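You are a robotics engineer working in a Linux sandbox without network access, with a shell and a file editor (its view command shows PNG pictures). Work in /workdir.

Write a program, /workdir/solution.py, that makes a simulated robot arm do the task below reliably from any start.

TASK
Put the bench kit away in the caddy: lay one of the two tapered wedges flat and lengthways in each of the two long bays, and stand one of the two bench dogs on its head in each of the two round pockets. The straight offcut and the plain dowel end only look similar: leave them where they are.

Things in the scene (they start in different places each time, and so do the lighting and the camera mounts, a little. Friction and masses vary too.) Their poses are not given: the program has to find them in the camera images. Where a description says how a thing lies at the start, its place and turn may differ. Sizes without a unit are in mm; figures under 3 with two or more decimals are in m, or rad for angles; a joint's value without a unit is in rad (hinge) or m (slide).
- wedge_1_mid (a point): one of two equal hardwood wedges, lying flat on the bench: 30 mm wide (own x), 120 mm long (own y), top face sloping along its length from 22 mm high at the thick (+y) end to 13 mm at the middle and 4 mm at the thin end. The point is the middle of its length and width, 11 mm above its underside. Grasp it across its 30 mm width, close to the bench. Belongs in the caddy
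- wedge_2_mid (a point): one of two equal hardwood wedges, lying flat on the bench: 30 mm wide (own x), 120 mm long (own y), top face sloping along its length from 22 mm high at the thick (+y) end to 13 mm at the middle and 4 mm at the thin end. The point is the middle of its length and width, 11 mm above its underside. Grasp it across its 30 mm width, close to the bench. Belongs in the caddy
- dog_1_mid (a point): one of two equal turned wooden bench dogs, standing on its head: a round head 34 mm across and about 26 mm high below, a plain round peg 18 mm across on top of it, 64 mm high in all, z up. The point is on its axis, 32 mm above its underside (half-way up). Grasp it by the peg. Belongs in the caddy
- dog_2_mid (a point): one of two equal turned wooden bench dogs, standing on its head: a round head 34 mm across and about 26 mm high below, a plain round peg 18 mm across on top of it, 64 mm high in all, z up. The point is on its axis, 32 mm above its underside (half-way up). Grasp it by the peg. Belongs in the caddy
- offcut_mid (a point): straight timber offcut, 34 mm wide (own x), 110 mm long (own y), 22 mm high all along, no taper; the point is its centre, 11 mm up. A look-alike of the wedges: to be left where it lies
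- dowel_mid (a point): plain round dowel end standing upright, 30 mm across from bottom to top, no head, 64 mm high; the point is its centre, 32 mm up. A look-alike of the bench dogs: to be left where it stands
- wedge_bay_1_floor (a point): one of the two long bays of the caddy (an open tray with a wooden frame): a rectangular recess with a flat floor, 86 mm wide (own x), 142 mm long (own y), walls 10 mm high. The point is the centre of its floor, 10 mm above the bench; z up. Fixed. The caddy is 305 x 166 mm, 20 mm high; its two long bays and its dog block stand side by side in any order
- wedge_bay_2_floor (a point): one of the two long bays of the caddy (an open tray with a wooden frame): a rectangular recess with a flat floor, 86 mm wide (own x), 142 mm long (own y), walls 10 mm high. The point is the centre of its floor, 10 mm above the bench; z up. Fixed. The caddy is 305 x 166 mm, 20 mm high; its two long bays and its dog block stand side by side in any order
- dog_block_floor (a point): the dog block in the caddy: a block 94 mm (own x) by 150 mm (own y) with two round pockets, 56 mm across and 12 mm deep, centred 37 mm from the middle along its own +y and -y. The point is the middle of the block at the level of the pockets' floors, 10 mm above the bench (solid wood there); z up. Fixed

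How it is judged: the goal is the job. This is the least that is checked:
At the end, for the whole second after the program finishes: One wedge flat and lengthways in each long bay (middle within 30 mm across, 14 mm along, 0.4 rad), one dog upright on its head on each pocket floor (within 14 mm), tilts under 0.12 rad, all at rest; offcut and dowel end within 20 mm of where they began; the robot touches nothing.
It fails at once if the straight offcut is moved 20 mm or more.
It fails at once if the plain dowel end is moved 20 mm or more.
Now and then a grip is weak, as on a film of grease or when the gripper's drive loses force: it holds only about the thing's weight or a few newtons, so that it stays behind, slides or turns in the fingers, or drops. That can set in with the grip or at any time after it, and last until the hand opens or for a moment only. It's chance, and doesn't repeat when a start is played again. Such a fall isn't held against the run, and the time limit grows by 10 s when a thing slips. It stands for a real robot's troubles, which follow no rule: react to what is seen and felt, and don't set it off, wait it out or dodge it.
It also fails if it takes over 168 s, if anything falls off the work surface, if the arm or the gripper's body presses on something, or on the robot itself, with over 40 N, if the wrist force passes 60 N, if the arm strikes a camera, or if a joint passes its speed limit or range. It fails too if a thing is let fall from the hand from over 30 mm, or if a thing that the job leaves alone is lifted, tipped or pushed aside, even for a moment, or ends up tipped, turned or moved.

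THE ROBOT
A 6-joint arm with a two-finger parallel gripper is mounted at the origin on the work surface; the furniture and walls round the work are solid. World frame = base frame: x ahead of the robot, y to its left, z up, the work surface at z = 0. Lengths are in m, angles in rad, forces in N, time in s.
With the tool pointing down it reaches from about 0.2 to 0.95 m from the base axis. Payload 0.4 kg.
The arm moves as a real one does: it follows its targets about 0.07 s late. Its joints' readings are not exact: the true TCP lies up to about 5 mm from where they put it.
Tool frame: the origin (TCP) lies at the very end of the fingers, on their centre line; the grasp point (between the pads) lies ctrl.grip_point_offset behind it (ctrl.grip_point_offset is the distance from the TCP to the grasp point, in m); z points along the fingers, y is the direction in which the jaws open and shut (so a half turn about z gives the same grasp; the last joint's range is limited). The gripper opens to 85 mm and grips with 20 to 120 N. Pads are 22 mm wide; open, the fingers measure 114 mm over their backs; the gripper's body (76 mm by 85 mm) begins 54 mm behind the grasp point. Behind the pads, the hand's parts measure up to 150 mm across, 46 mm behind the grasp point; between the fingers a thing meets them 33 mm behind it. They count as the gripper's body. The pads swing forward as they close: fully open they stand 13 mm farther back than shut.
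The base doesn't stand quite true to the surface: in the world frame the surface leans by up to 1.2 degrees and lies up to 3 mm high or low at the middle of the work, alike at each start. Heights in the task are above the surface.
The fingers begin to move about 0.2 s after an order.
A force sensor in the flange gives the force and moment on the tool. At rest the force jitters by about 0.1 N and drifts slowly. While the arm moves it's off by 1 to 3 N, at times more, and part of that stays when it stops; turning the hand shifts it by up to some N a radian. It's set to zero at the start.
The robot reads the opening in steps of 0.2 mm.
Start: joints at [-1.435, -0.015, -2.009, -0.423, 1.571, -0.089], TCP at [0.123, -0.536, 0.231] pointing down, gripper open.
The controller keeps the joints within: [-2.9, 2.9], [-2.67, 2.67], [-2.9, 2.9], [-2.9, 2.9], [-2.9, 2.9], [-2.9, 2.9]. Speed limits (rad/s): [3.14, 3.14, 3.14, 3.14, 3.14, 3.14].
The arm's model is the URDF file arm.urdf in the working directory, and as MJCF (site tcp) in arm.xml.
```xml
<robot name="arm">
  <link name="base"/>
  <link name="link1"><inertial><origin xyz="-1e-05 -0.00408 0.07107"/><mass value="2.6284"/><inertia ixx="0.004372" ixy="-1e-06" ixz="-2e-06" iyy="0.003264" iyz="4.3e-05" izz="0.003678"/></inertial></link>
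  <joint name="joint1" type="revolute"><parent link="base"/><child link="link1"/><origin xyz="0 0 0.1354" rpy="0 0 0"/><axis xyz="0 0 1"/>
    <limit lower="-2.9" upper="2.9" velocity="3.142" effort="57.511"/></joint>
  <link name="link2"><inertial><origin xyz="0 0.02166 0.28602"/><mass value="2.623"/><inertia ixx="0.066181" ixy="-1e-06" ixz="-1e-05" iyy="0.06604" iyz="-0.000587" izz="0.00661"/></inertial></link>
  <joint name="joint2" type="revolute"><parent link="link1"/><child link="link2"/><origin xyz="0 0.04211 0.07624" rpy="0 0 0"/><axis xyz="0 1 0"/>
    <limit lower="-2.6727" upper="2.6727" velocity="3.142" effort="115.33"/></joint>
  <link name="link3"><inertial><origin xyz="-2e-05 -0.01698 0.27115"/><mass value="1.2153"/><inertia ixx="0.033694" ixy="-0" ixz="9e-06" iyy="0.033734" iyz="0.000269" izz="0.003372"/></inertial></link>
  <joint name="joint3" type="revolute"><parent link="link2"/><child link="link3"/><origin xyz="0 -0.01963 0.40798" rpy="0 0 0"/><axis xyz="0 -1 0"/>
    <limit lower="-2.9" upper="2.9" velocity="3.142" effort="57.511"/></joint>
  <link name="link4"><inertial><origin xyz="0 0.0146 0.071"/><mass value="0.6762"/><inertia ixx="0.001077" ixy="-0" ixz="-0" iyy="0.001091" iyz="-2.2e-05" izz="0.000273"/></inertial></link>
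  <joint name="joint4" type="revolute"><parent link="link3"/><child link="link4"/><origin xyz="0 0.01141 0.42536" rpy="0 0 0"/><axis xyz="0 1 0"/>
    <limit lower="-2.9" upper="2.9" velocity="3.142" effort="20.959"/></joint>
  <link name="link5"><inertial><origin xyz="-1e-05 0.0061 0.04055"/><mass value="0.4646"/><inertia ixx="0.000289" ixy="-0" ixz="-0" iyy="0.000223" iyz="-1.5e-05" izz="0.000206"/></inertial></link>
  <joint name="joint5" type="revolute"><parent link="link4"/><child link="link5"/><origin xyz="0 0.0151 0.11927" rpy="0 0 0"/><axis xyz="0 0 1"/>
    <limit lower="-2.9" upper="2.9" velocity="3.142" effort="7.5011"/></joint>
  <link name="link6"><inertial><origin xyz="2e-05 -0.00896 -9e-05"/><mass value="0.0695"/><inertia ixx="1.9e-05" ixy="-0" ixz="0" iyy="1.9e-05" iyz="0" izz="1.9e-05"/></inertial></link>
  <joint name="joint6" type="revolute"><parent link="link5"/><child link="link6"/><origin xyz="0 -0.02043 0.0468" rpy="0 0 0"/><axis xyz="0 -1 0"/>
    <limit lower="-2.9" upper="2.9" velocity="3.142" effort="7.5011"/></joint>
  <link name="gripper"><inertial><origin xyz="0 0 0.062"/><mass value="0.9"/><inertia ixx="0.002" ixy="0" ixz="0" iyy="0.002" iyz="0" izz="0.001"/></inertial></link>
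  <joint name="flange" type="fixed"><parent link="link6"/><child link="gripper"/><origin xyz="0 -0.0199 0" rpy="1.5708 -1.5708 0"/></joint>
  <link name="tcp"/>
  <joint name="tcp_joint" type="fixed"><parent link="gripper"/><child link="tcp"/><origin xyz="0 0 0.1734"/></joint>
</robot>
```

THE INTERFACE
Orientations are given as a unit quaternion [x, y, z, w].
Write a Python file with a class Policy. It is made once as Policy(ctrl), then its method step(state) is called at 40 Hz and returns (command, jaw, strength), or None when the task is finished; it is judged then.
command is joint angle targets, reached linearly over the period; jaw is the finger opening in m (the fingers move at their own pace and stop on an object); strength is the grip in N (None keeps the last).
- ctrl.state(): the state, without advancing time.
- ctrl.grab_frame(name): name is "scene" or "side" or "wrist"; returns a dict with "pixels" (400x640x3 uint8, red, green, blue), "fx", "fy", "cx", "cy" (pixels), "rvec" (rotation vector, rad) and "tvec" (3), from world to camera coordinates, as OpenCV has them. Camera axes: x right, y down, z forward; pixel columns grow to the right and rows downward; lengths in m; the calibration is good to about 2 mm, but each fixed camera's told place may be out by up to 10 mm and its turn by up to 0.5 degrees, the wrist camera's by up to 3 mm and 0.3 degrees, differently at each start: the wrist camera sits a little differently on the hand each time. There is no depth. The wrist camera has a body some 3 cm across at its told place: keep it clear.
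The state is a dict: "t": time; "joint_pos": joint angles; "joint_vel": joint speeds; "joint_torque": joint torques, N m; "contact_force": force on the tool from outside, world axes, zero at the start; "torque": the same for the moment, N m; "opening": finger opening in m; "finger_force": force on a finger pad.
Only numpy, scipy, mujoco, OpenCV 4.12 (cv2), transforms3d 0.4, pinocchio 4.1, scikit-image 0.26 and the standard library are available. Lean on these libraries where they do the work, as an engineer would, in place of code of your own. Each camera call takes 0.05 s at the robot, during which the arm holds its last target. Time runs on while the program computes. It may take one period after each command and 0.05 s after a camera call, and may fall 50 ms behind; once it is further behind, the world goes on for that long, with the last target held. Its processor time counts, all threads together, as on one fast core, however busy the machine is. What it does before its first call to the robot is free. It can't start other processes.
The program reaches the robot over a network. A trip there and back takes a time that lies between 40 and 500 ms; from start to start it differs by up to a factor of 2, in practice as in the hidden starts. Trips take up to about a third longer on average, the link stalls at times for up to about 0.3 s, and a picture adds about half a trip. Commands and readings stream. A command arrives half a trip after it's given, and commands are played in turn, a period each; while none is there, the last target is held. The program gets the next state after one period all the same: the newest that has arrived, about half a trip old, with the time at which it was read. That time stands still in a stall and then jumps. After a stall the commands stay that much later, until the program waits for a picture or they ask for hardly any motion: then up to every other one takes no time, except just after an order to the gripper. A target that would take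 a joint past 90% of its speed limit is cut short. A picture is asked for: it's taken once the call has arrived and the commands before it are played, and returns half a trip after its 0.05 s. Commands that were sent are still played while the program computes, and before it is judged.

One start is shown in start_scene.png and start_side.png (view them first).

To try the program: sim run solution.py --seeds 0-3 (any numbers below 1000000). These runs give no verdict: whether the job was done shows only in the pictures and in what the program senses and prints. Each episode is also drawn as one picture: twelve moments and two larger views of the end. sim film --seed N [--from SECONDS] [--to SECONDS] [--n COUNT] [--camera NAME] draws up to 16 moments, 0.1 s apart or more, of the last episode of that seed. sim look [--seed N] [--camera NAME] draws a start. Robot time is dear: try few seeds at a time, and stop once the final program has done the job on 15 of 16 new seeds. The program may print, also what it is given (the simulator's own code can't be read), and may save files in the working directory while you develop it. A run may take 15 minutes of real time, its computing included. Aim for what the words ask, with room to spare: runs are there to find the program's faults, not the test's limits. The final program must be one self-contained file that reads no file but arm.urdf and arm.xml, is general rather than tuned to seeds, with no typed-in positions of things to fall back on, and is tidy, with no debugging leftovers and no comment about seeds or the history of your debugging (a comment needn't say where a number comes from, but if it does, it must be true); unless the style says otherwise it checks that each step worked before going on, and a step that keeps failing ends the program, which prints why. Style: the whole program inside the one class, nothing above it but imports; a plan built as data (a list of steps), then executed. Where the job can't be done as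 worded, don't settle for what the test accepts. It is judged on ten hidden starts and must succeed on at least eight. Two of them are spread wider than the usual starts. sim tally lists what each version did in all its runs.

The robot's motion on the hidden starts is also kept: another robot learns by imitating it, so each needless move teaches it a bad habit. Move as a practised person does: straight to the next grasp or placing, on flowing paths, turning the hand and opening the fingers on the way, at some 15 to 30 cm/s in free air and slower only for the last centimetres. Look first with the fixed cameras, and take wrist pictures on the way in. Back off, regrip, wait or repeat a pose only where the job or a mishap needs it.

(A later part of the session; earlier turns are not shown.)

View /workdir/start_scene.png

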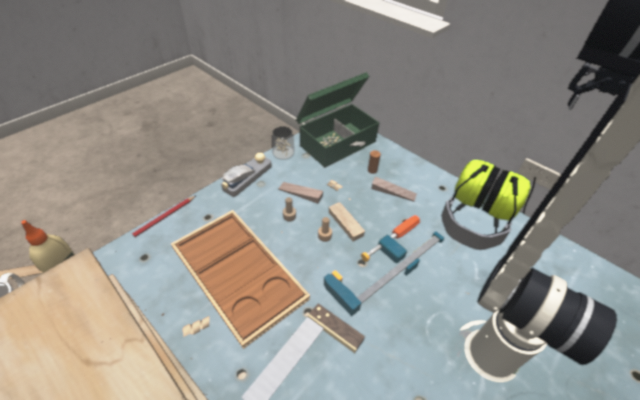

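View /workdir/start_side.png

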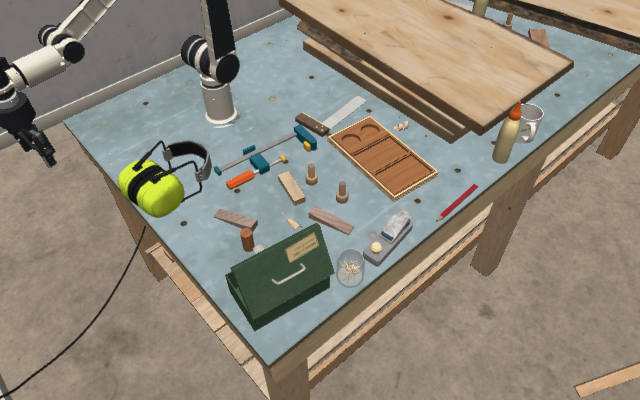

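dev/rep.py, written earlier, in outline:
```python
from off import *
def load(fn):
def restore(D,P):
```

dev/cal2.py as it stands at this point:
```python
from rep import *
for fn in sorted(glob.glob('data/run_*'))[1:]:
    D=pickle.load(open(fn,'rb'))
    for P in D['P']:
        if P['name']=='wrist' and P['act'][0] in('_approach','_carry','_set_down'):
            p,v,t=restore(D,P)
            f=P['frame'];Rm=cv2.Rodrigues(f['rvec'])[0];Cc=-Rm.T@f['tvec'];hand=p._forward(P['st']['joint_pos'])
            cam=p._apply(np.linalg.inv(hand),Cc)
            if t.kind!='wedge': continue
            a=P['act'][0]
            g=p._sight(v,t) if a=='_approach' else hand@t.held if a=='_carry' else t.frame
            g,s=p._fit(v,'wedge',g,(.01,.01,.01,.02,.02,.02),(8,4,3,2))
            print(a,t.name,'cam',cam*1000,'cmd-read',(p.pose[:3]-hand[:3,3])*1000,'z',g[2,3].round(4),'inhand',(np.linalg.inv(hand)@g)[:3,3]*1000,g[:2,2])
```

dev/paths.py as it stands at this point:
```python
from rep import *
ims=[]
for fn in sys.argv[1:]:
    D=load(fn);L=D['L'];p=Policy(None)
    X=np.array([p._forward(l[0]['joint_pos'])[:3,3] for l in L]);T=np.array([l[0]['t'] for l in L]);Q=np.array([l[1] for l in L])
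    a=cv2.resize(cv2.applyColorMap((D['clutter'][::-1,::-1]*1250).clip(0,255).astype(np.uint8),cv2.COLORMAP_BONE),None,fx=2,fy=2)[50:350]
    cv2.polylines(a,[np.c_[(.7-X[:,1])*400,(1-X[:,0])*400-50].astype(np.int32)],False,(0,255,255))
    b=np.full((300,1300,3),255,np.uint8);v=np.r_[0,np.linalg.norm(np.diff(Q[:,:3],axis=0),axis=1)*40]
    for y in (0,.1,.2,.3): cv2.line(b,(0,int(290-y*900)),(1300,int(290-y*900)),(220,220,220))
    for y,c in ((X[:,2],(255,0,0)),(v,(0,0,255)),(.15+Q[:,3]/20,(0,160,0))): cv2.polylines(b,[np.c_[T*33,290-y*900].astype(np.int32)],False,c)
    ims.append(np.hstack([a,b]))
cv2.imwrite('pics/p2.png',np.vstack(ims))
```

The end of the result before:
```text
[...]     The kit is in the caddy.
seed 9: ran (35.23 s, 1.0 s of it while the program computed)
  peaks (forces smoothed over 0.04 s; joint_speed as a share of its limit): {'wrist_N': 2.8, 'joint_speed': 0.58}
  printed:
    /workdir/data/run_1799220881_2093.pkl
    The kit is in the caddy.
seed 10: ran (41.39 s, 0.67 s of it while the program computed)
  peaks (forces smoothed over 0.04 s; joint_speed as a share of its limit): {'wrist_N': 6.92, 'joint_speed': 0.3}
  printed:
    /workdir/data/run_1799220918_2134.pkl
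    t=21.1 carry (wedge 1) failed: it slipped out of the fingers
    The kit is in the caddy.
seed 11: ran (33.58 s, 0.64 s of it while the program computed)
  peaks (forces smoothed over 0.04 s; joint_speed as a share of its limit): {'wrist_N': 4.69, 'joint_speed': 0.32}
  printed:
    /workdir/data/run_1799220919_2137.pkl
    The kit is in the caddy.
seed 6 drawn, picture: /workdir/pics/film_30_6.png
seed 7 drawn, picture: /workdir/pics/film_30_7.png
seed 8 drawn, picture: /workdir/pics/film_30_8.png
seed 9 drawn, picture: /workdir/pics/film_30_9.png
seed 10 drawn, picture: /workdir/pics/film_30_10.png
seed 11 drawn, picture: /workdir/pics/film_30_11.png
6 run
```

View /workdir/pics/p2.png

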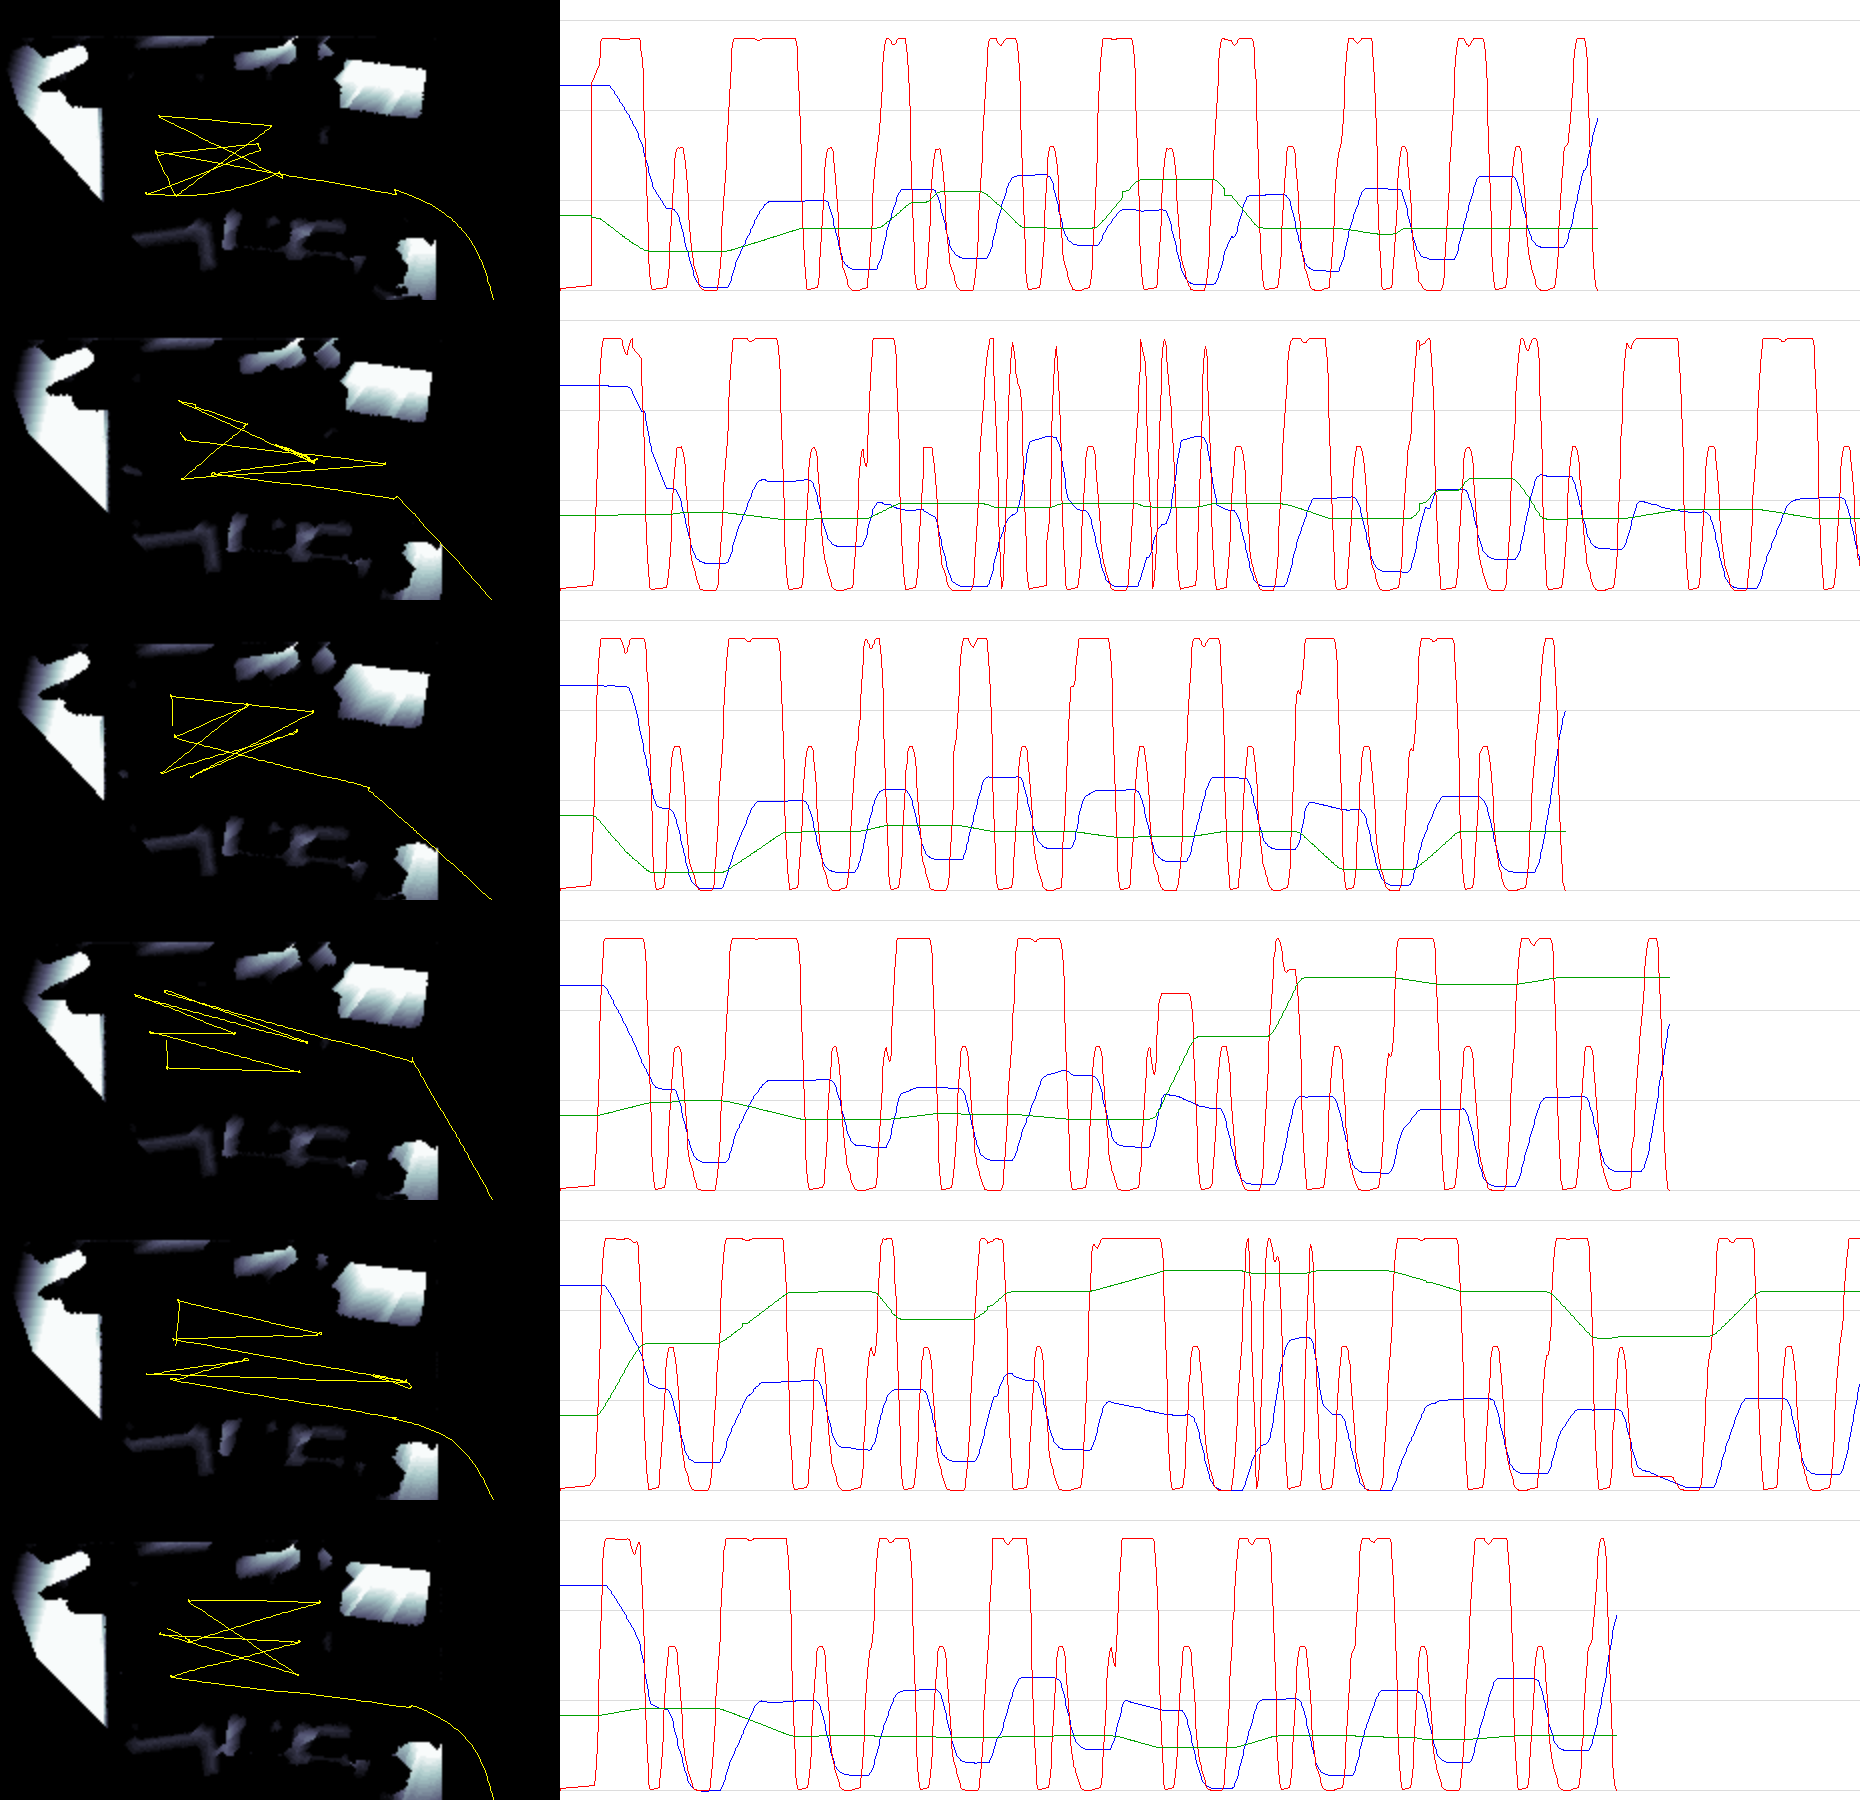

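```bash
cd /workdir; python3 - <<'E'
import sys,glob; sys.path.insert(0,'dev')
from rep import *
for fn in sorted(glob.glob('data/run_*')):
    D=load(fn)
    for e in D['E']:
        if e[4]:
            print(fn,e);print(' '.join('%.0f/%.0f/%.0f'%(p[2]*1000,st['opening']*1000,st['finger_force']) for st,p,j,a,c in D['L'][::2] if e[2]-.1<st['t']<e[3]))
    print(fn,'weak while carrying',[round(st['t'],1) for st,p,j,a,c in D['L'] if a[0]=='_carry' and st['finger_force']<12 and st['opening']>.015][::4])
go(sorted(glob.glob('data/run_*')),lambda P:P['act'][0] in('_inspect','_carry','_find'))
D=load(glob.glob('old/run_*1982*')[0]);ims=[]
for P in D['P']:
    if P['name']=='wrist' and P['act']==('_find','dog 2'):
        p,v,t=restore(D,P)
        st=[p._frame((x,y,.045),yw,pt) for x in np.arange(.66,.72,.01) for y in np.arange(.29,.35,.01) for yw in (-.1,) for pt in (2.2,2.5)]
        s,f=p._refine(v,'dog',st,(0.01, 0.01, 0.005, 0.1, 0.1, 0.2));print(s,p._fill(v,'dog',f),f[:3,3],f[:3,2],p._lookup(p.clutter,f[:3,3]))
        pr=p._proposals(v,'dog',p._rests('dog',True),lambda x:np.linalg.norm(x-f[:2,3],axis=1)<.1,3)
        ims.append(np.hstack([draw(p,v,[('dog',f)],1),draw(p,v,[('dog',x) for x in pr],1),np.repeat((p._foreground(v,'dog')*255).astype(np.uint8)[...,None],3,2)]))
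cv2.imwrite('pics/p2.png',np.vstack(ims[:3])[...,::-1])
E
```

View /workdir/pics/p2.png

```text
data/run_1799220881_2088.pkl weak while carrying []
data/run_1799220881_2091.pkl ('_carry', 'wedge 2', 12.475, 13.375, 'it slipped out of the fingers')
4/37/0 4/30/4 4/29/29 4/29/29 6/29/29 10/29/29 15/29/19 23/30/4 31/30/1 40/30/1 48/30/1 55/30/1 61/30/1 67/30/0 72/28/0 77/20/0 81/12/0 83/3/0 85/0/0 86/0/0
data/run_1799220881_2091.pkl ('_carry', 'wedge 2', 17.1667, 17.9667, 'it slipped out of the fingers')
3/41/0 3/35/0 3/29/28 4/29/29 5/29/29 7/29/29 12/29/29 18/30/11 26/30/3 34/30/3 42/30/2 49/30/1 56/30/1 62/30/1 67/7/0 70/1/0 73/0/0 74/0/0
data/run_1799220881_2091.pkl weak while carrying [12.7, 12.8, 12.9, 13.0, 13.1, 17.4, 17.5, 17.6]
data/run_1799220881_2092.pkl weak while carrying []
data/run_1799220881_2093.pkl weak while carrying [13.7, 13.8, 13.8, 13.9, 14.1, 14.2, 14.2, 14.3, 14.4, 14.6, 14.7, 14.8, 14.8, 14.9, 15.1, 15.2, 15.2, 15.3, 15.4]
data/run_1799220918_2134.pkl ('_carry', 'wedge 1', 20.3417, 21.1167, 'it slipped out of the fingers')
-1/40/0 -1/32/0 -1/29/28 -0/29/28 2/29/28 5/29/29 10/29/28 16/30/10 23/30/4 28/30/3 33/30/2 37/30/1 41/24/0 45/16/0 48/8/0 50/1/0 51/0/0
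data/run_1799220918_2134.pkl weak while carrying [20.6, 20.7, 20.8, 20.9]
data/run_1799220919_2137.pkl weak while carrying []
data/run_1799220881_2088.pkl cpu [('_approach', 0.69)]
  7.7 _carry wedge 2 caddy [-0.0115 -0.0061  0.0062] [0.75, 0.75, 0.75, 0.19, 0.25, 0.12, 0.75, 0.75, 0.75] held [-0.0001  0.0023  0.001 ] [ 0.  0. -0.] [0.94]
 14.5 _carry dog 2 caddy [-0.0007  0.0003  0.0001] [0.77] held [0.0003 0.0026 0.0003] [ 0.  0. -0.] [0.81]
 21.7 _carry wedge 1 caddy [-0.      0.0001 -0.0017] [0.87] held [-0.0001  0.0025  0.0007] [ 0.    0.   -0.01] [0.97]
 28.6 _carry dog 1 caddy [-0.0004  0.0003  0.0009] [0.93] held [ 0.0009  0.0029 -0.0008] [-0.  0.  0.] [0.94]
 31.7 _inspect  caddy [ 0.0008 -0.0003 -0.0002] [0.93] | True [-1.  0.  0.] [0.98] | True [-1.  1. -0.] [0.98] | True [-2. -0. -1.] [0.9] | True [-2.  1. -1.] [0.92]
data/run_1799220881_2091.pkl cpu [('_approach', 0.65), ('_set_down', 0.13), ('_approach', 0.1), ('_approach', 0.1), ('_set_down', 0.13)]
  7.2 _carry dog 1 caddy [-0.0063  0.0099  0.0035] [0.97] held [-0.0008  0.0011  0.0017] [ 0.  0. -0.] [0.51, 0.52]
 14.6 _find wedge 2 wrist [0.9, 0.14] at [ 0.4774 -0.0977 -0.0012] d [-0.0004 -0.0018] n [-0.   -0.01  1.  ]
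 19.1 _find wedge 2 wrist [0.9, 0.08] at [ 0.4747 -0.098  -0.0012] d [-0.0015 -0.0011] n [-0.   -0.01  1.  ]
 23.8 _carry wedge 2 caddy [-0.      0.0006 -0.0001] [0.84] held [-0.0005  0.0006  0.0008] [ 0. -0.  0.] [0.8]
 30.2 _carry dog 2 caddy [ 0.     -0.0009 -0.0001] [0.8] held [ 0.0003  0.0017 -0.0005] [0. 0. 0.] [0.63, 0.64]
 38.6 _carry wedge 1 caddy [-0.0003  0.0005 -0.0006] [0.88] held [-0.0003  0.0005  0.0008] [ 0. -0.  0.] [0.81]
 41.7 _inspect  caddy [ 0.     -0.0001  0.0005] [0.97] | True [ 2.  0. -1.] [0.77] | True [-0. -1. -0.] [0.98] | True [-0. -1.  0.] [0.98] | True [ 1. -1. -1.] [0.86]
data/run_1799220881_2092.pkl cpu [('_approach', 0.66)]
  7.2 _carry wedge 1 caddy [ 0.0044 -0.0002  0.0032] [0.87] held [0.0002 0.0005 0.0013] [-0. -0.  0.] [0.94]
 13.7 _carry dog 1 caddy [0.0004 0.0005 0.0001] [0.78] held [ 0.      0.0012 -0.0004] [0. 0. 0.] [0.91]
 20.5 _carry dog 2 caddy [-0.0004 -0.0001  0.0003] [0.94] held [ 0.0001  0.0011 -0.0006] [0. 0. 0.] [0.92]
 27.6 _carry wedge 2 caddy [ 0.0002 -0.0006 -0.    ] [0.82] held [-0.      0.0006  0.0002] [-0.   -0.   -0.01] [0.91]
 30.6 _inspect  caddy [0.     0.0001 0.0001] [0.96] | True [-1.  0. -1.] [0.9] | True [ 0. -0.  0.] [0.98] | True [-2. -1. -1.] [0.86] | True [-0.  0.  0.] [0.98]
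data/run_1799220881_2093.pkl cpu [('_approach', 0.65), ('_set_down', 0.13), ('_set_down', 0.12), ('_set_down', 0.1), ('_set_down', 0.12)]
  7.8 _carry dog 2 caddy [ 0.0022 -0.0013  0.0043] [0.86] held [-0.0006  0.0036  0.0009] [-0. -0. -0.] [0.42, 0.48]
 15.8 _carry dog 1 caddy [0.0003 0.0004 0.0001] [0.75] held [0.0001 0.0035 0.0003] [ 0.  0. -0.] [0.41, 0.48]
 23.0 _carry wedge 1 caddy [0.0065 0.0007 0.0005] [0.8] held [ 0.0002  0.0028 -0.0012] [-0.  0.  0.] [0.65, 0.65]
 30.7 _carry wedge 2 caddy [-0.0002 -0.0001  0.0005] [0.74] held [0.0006 0.0026 0.0007] [-0.   -0.01 -0.  ] [0.37, 0.69]
 33.9 _inspect  caddy [-0.0002 -0.0001 -0.0009] [0.93] | True [ 1. -1. -0.] [0.98] | True [ 1. -1. -1.] [0.89] | True [ 1.  2. -1.] [0.88] | True [ 1.  1. -1.] [0.88]
data/run_1799220918_2134.pkl cpu [('_approach', 0.71)]
  7.5 _carry dog 1 caddy [-0.0003 -0.0116 -0.0005] [0.91] held [-0.0002 -0.      0.0028] [ 0. -0. -0.] [0.9]
 14.1 _carry dog 2 caddy [0.0008 0.0006 0.002 ] [0.92] held [ 0.0001 -0.0001  0.0004] [ 0.  0. -0.] [0.94]
 22.4 _find wedge 1 wrist [0.98, 0.11] at [ 0.4168 -0.3017 -0.0059] d [-0.0009 -0.0028] n [-0.   -0.01  1.  ]
 27.9 _carry wedge 1 caddy [-0.0002 -0.      0.0007] [0.87] held [ 0.0005 -0.0003  0.0008] [-0. -0.  0.] [0.94]
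 36.8 _carry wedge 2 caddy [-0.0005 -0.      0.0002] [0.85] held [ 0.0006 -0.0002 -0.0004] [-0.  0.  0.] [0.96]
 40.0 _inspect  caddy [ 0.0005 -0.0003 -0.0012] [0.95] | True [-2.  1. -1.] [0.9] | True [-0.  1.  0.] [0.98] | True [-1.  1. -0.] [0.81] | True [0. 1. 1.] [0.95]
data/run_1799220919_2137.pkl cpu [('_approach', 0.74)]
  7.5 _carry wedge 1 caddy [0.0011 0.0063 0.0019] [0.92] held [-0.      0.0028 -0.0003] [-0.  0.  0.] [0.89]
 14.8 _carry dog 1 caddy [-0.     -0.0003  0.0004] [0.9] held [-0.0004  0.0032 -0.0003] [-0.  0.  0.] [0.94]
 22.1 _carry wedge 2 caddy [-0.0003  0.0003 -0.0001] [0.86] held [-0.0004  0.0029 -0.0011] [-0.  0.  0.] [0.91]
 29.3 _carry dog 2 caddy [ 0.     -0.0003 -0.0002] [0.98] held [-0.0005  0.0028 -0.0008] [0. 0. 0.] [0.95]
 32.2 _inspect  caddy [-0.0001 -0.0001 -0.0002] [0.96] | True [-0. -0. -0.] [0.93] | True [-0.  0.  0.] [0.93] | True [-1.  0. -1.] [0.89] | True [-1. -0. -2.] [0.93]
0.06395325589604818 0.3276788294315338 [0.683  0.2854 0.0448] [ 0.5584 -0.1263 -0.8199] 0.0
0.08945256120123653 0.29159122705459595 [0.6568 0.283  0.0447] [ 0.8043 -0.1004 -0.5857] 0.0
0.523599276892286 0.37964221835136414 [0.6842 0.2716 0.0484] [ 0.7993  0.0183 -0.6007] 0.0
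0.1128358561953582 0.4077913761138916 [0.6863 0.2774 0.0452] [ 0.6128 -0.1515 -0.7756] 0.0
0.5054588894714604 0.35866886377334595 [0.6843 0.2715 0.0478] [ 0.8027  0.0179 -0.5961] 0.0
```

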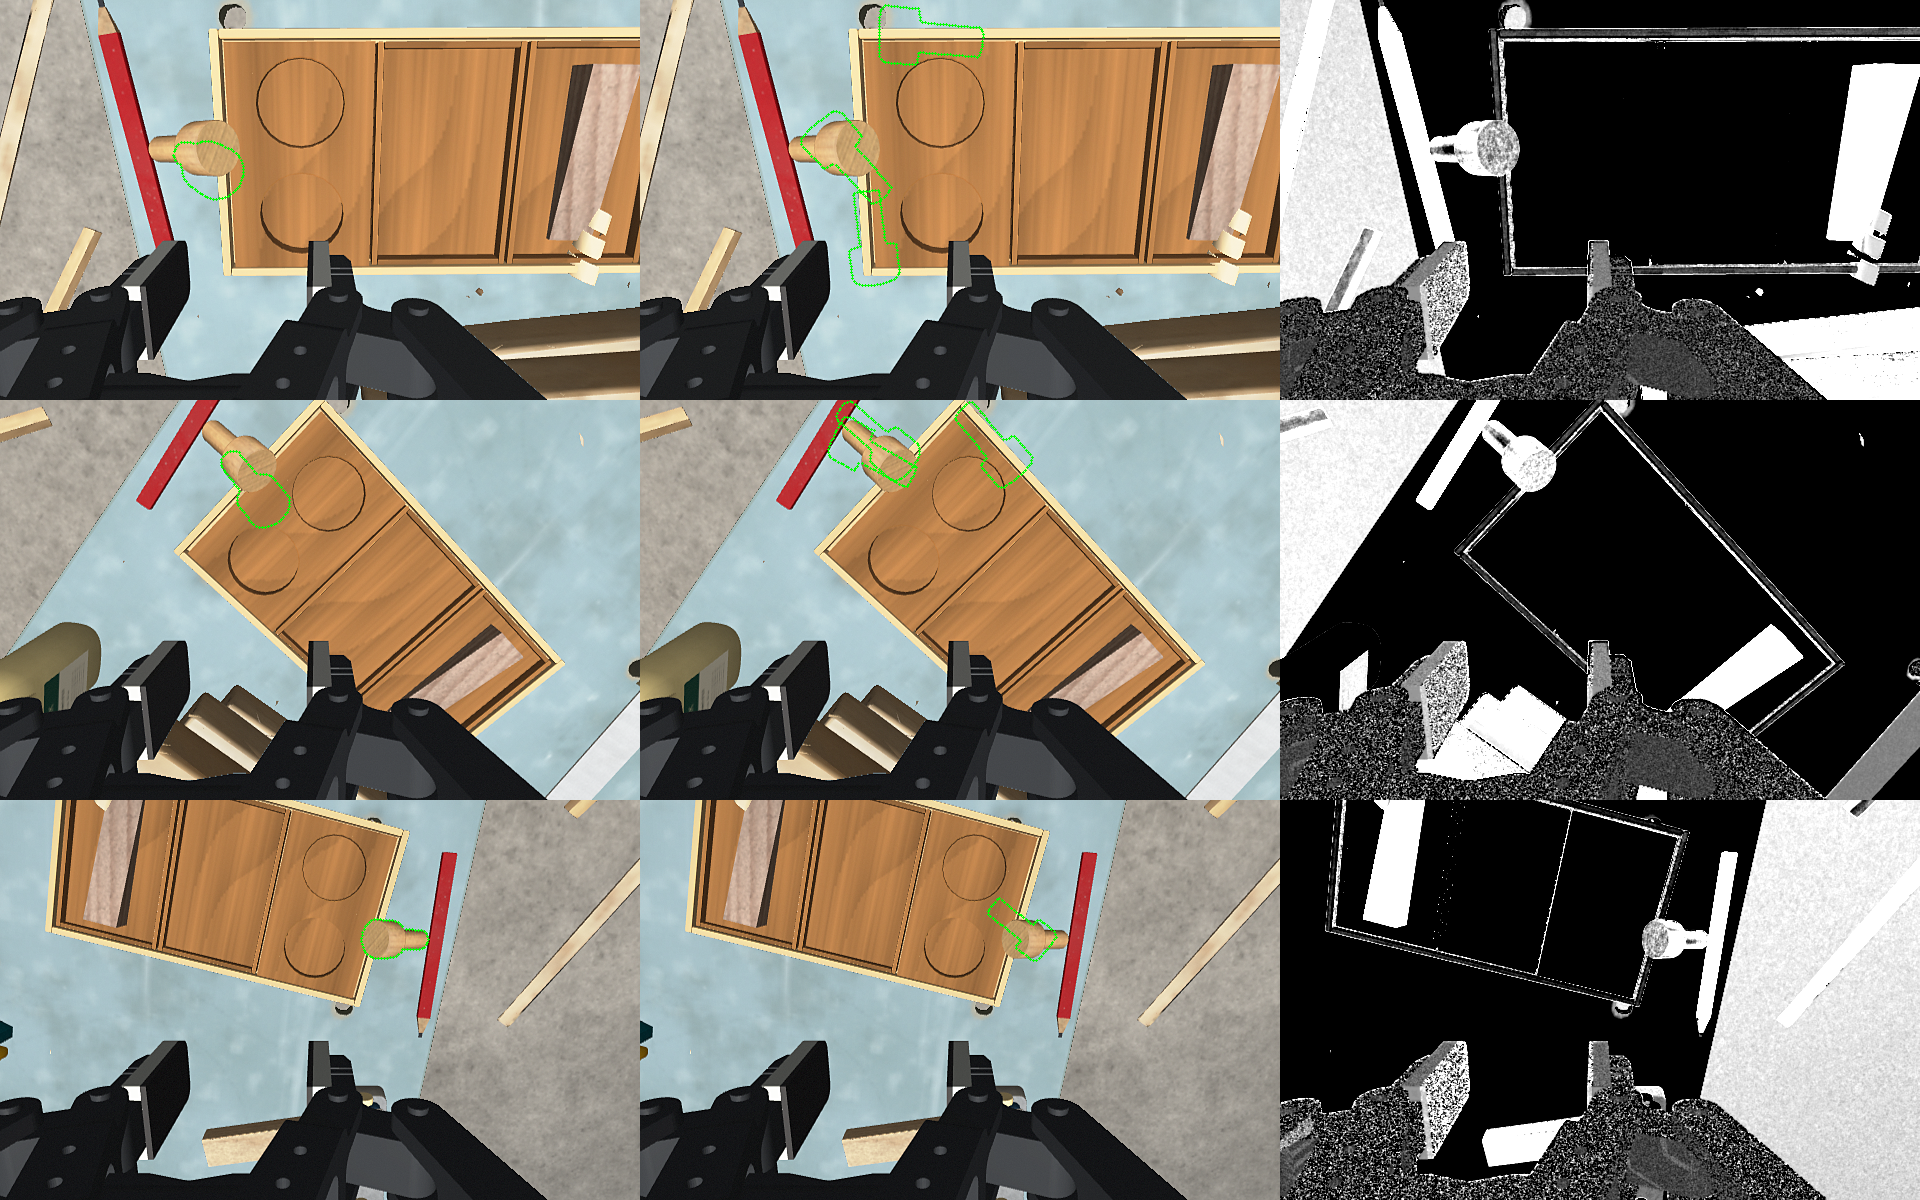

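```bash
cd /workdir; cat > dev/d4.py <<'E'
from rep import *
ims=[]
for f,ts in (('2093',(8,16,23,31)),('2091',(7,))):
  D=load(glob.glob('data/run_*%s*'%f)[0])
  for P in D['P']:
    if P['act'][0]=='_carry' and round(P['st']['t']) in ts:
        p,v,t=restore(D,P);p._sight_caddy(v);p._sight_held(v,t);g=p._forward(P['st']['joint_pos'])@t.held
        px=p._project(v,p._apply(g,p._inside(t.kind)))[None]
        print(p.bench_colour,p._fill(v,t.kind,g),np.median(p._sample(v.warmth,px)),np.median(p._sample(v.pinkness,px)),np.median(v.warmth[v.warmth>.65]))
        ims.append(np.hstack([draw(p,v,[(t.kind,g),('caddy',p.caddy)],1),np.dstack([p._foreground(v,t.kind),p._foreground(v,t.kind),1-v.clear]).__mul__(255).astype(np.uint8)]))
cv2.imwrite('pics/p2.png',np.vstack(ims)[...,::-1])
E
python3 dev/d4.py
```

View /workdir/pics/p2.png

```text
[-0.1104 -0.0064  5.2341] 0.8950644731521606 0.5468515 0.020506147 1.0388038
[-0.1078 -0.0078  5.2634] 0.8584874272346497 0.6479264 0.013749352 1.0397992
[-0.1109 -0.008   5.2897] 0.9590665102005005 0.3633346 0.1397184 1.0135338
[-0.1145 -0.0108  5.2513] 0.9972650408744812 0.42181647 0.1449205 1.0266066
[-0.1515 -0.0376  5.1736] 0.5569590330123901 0.6717043 0.017649962 1.0225258
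```

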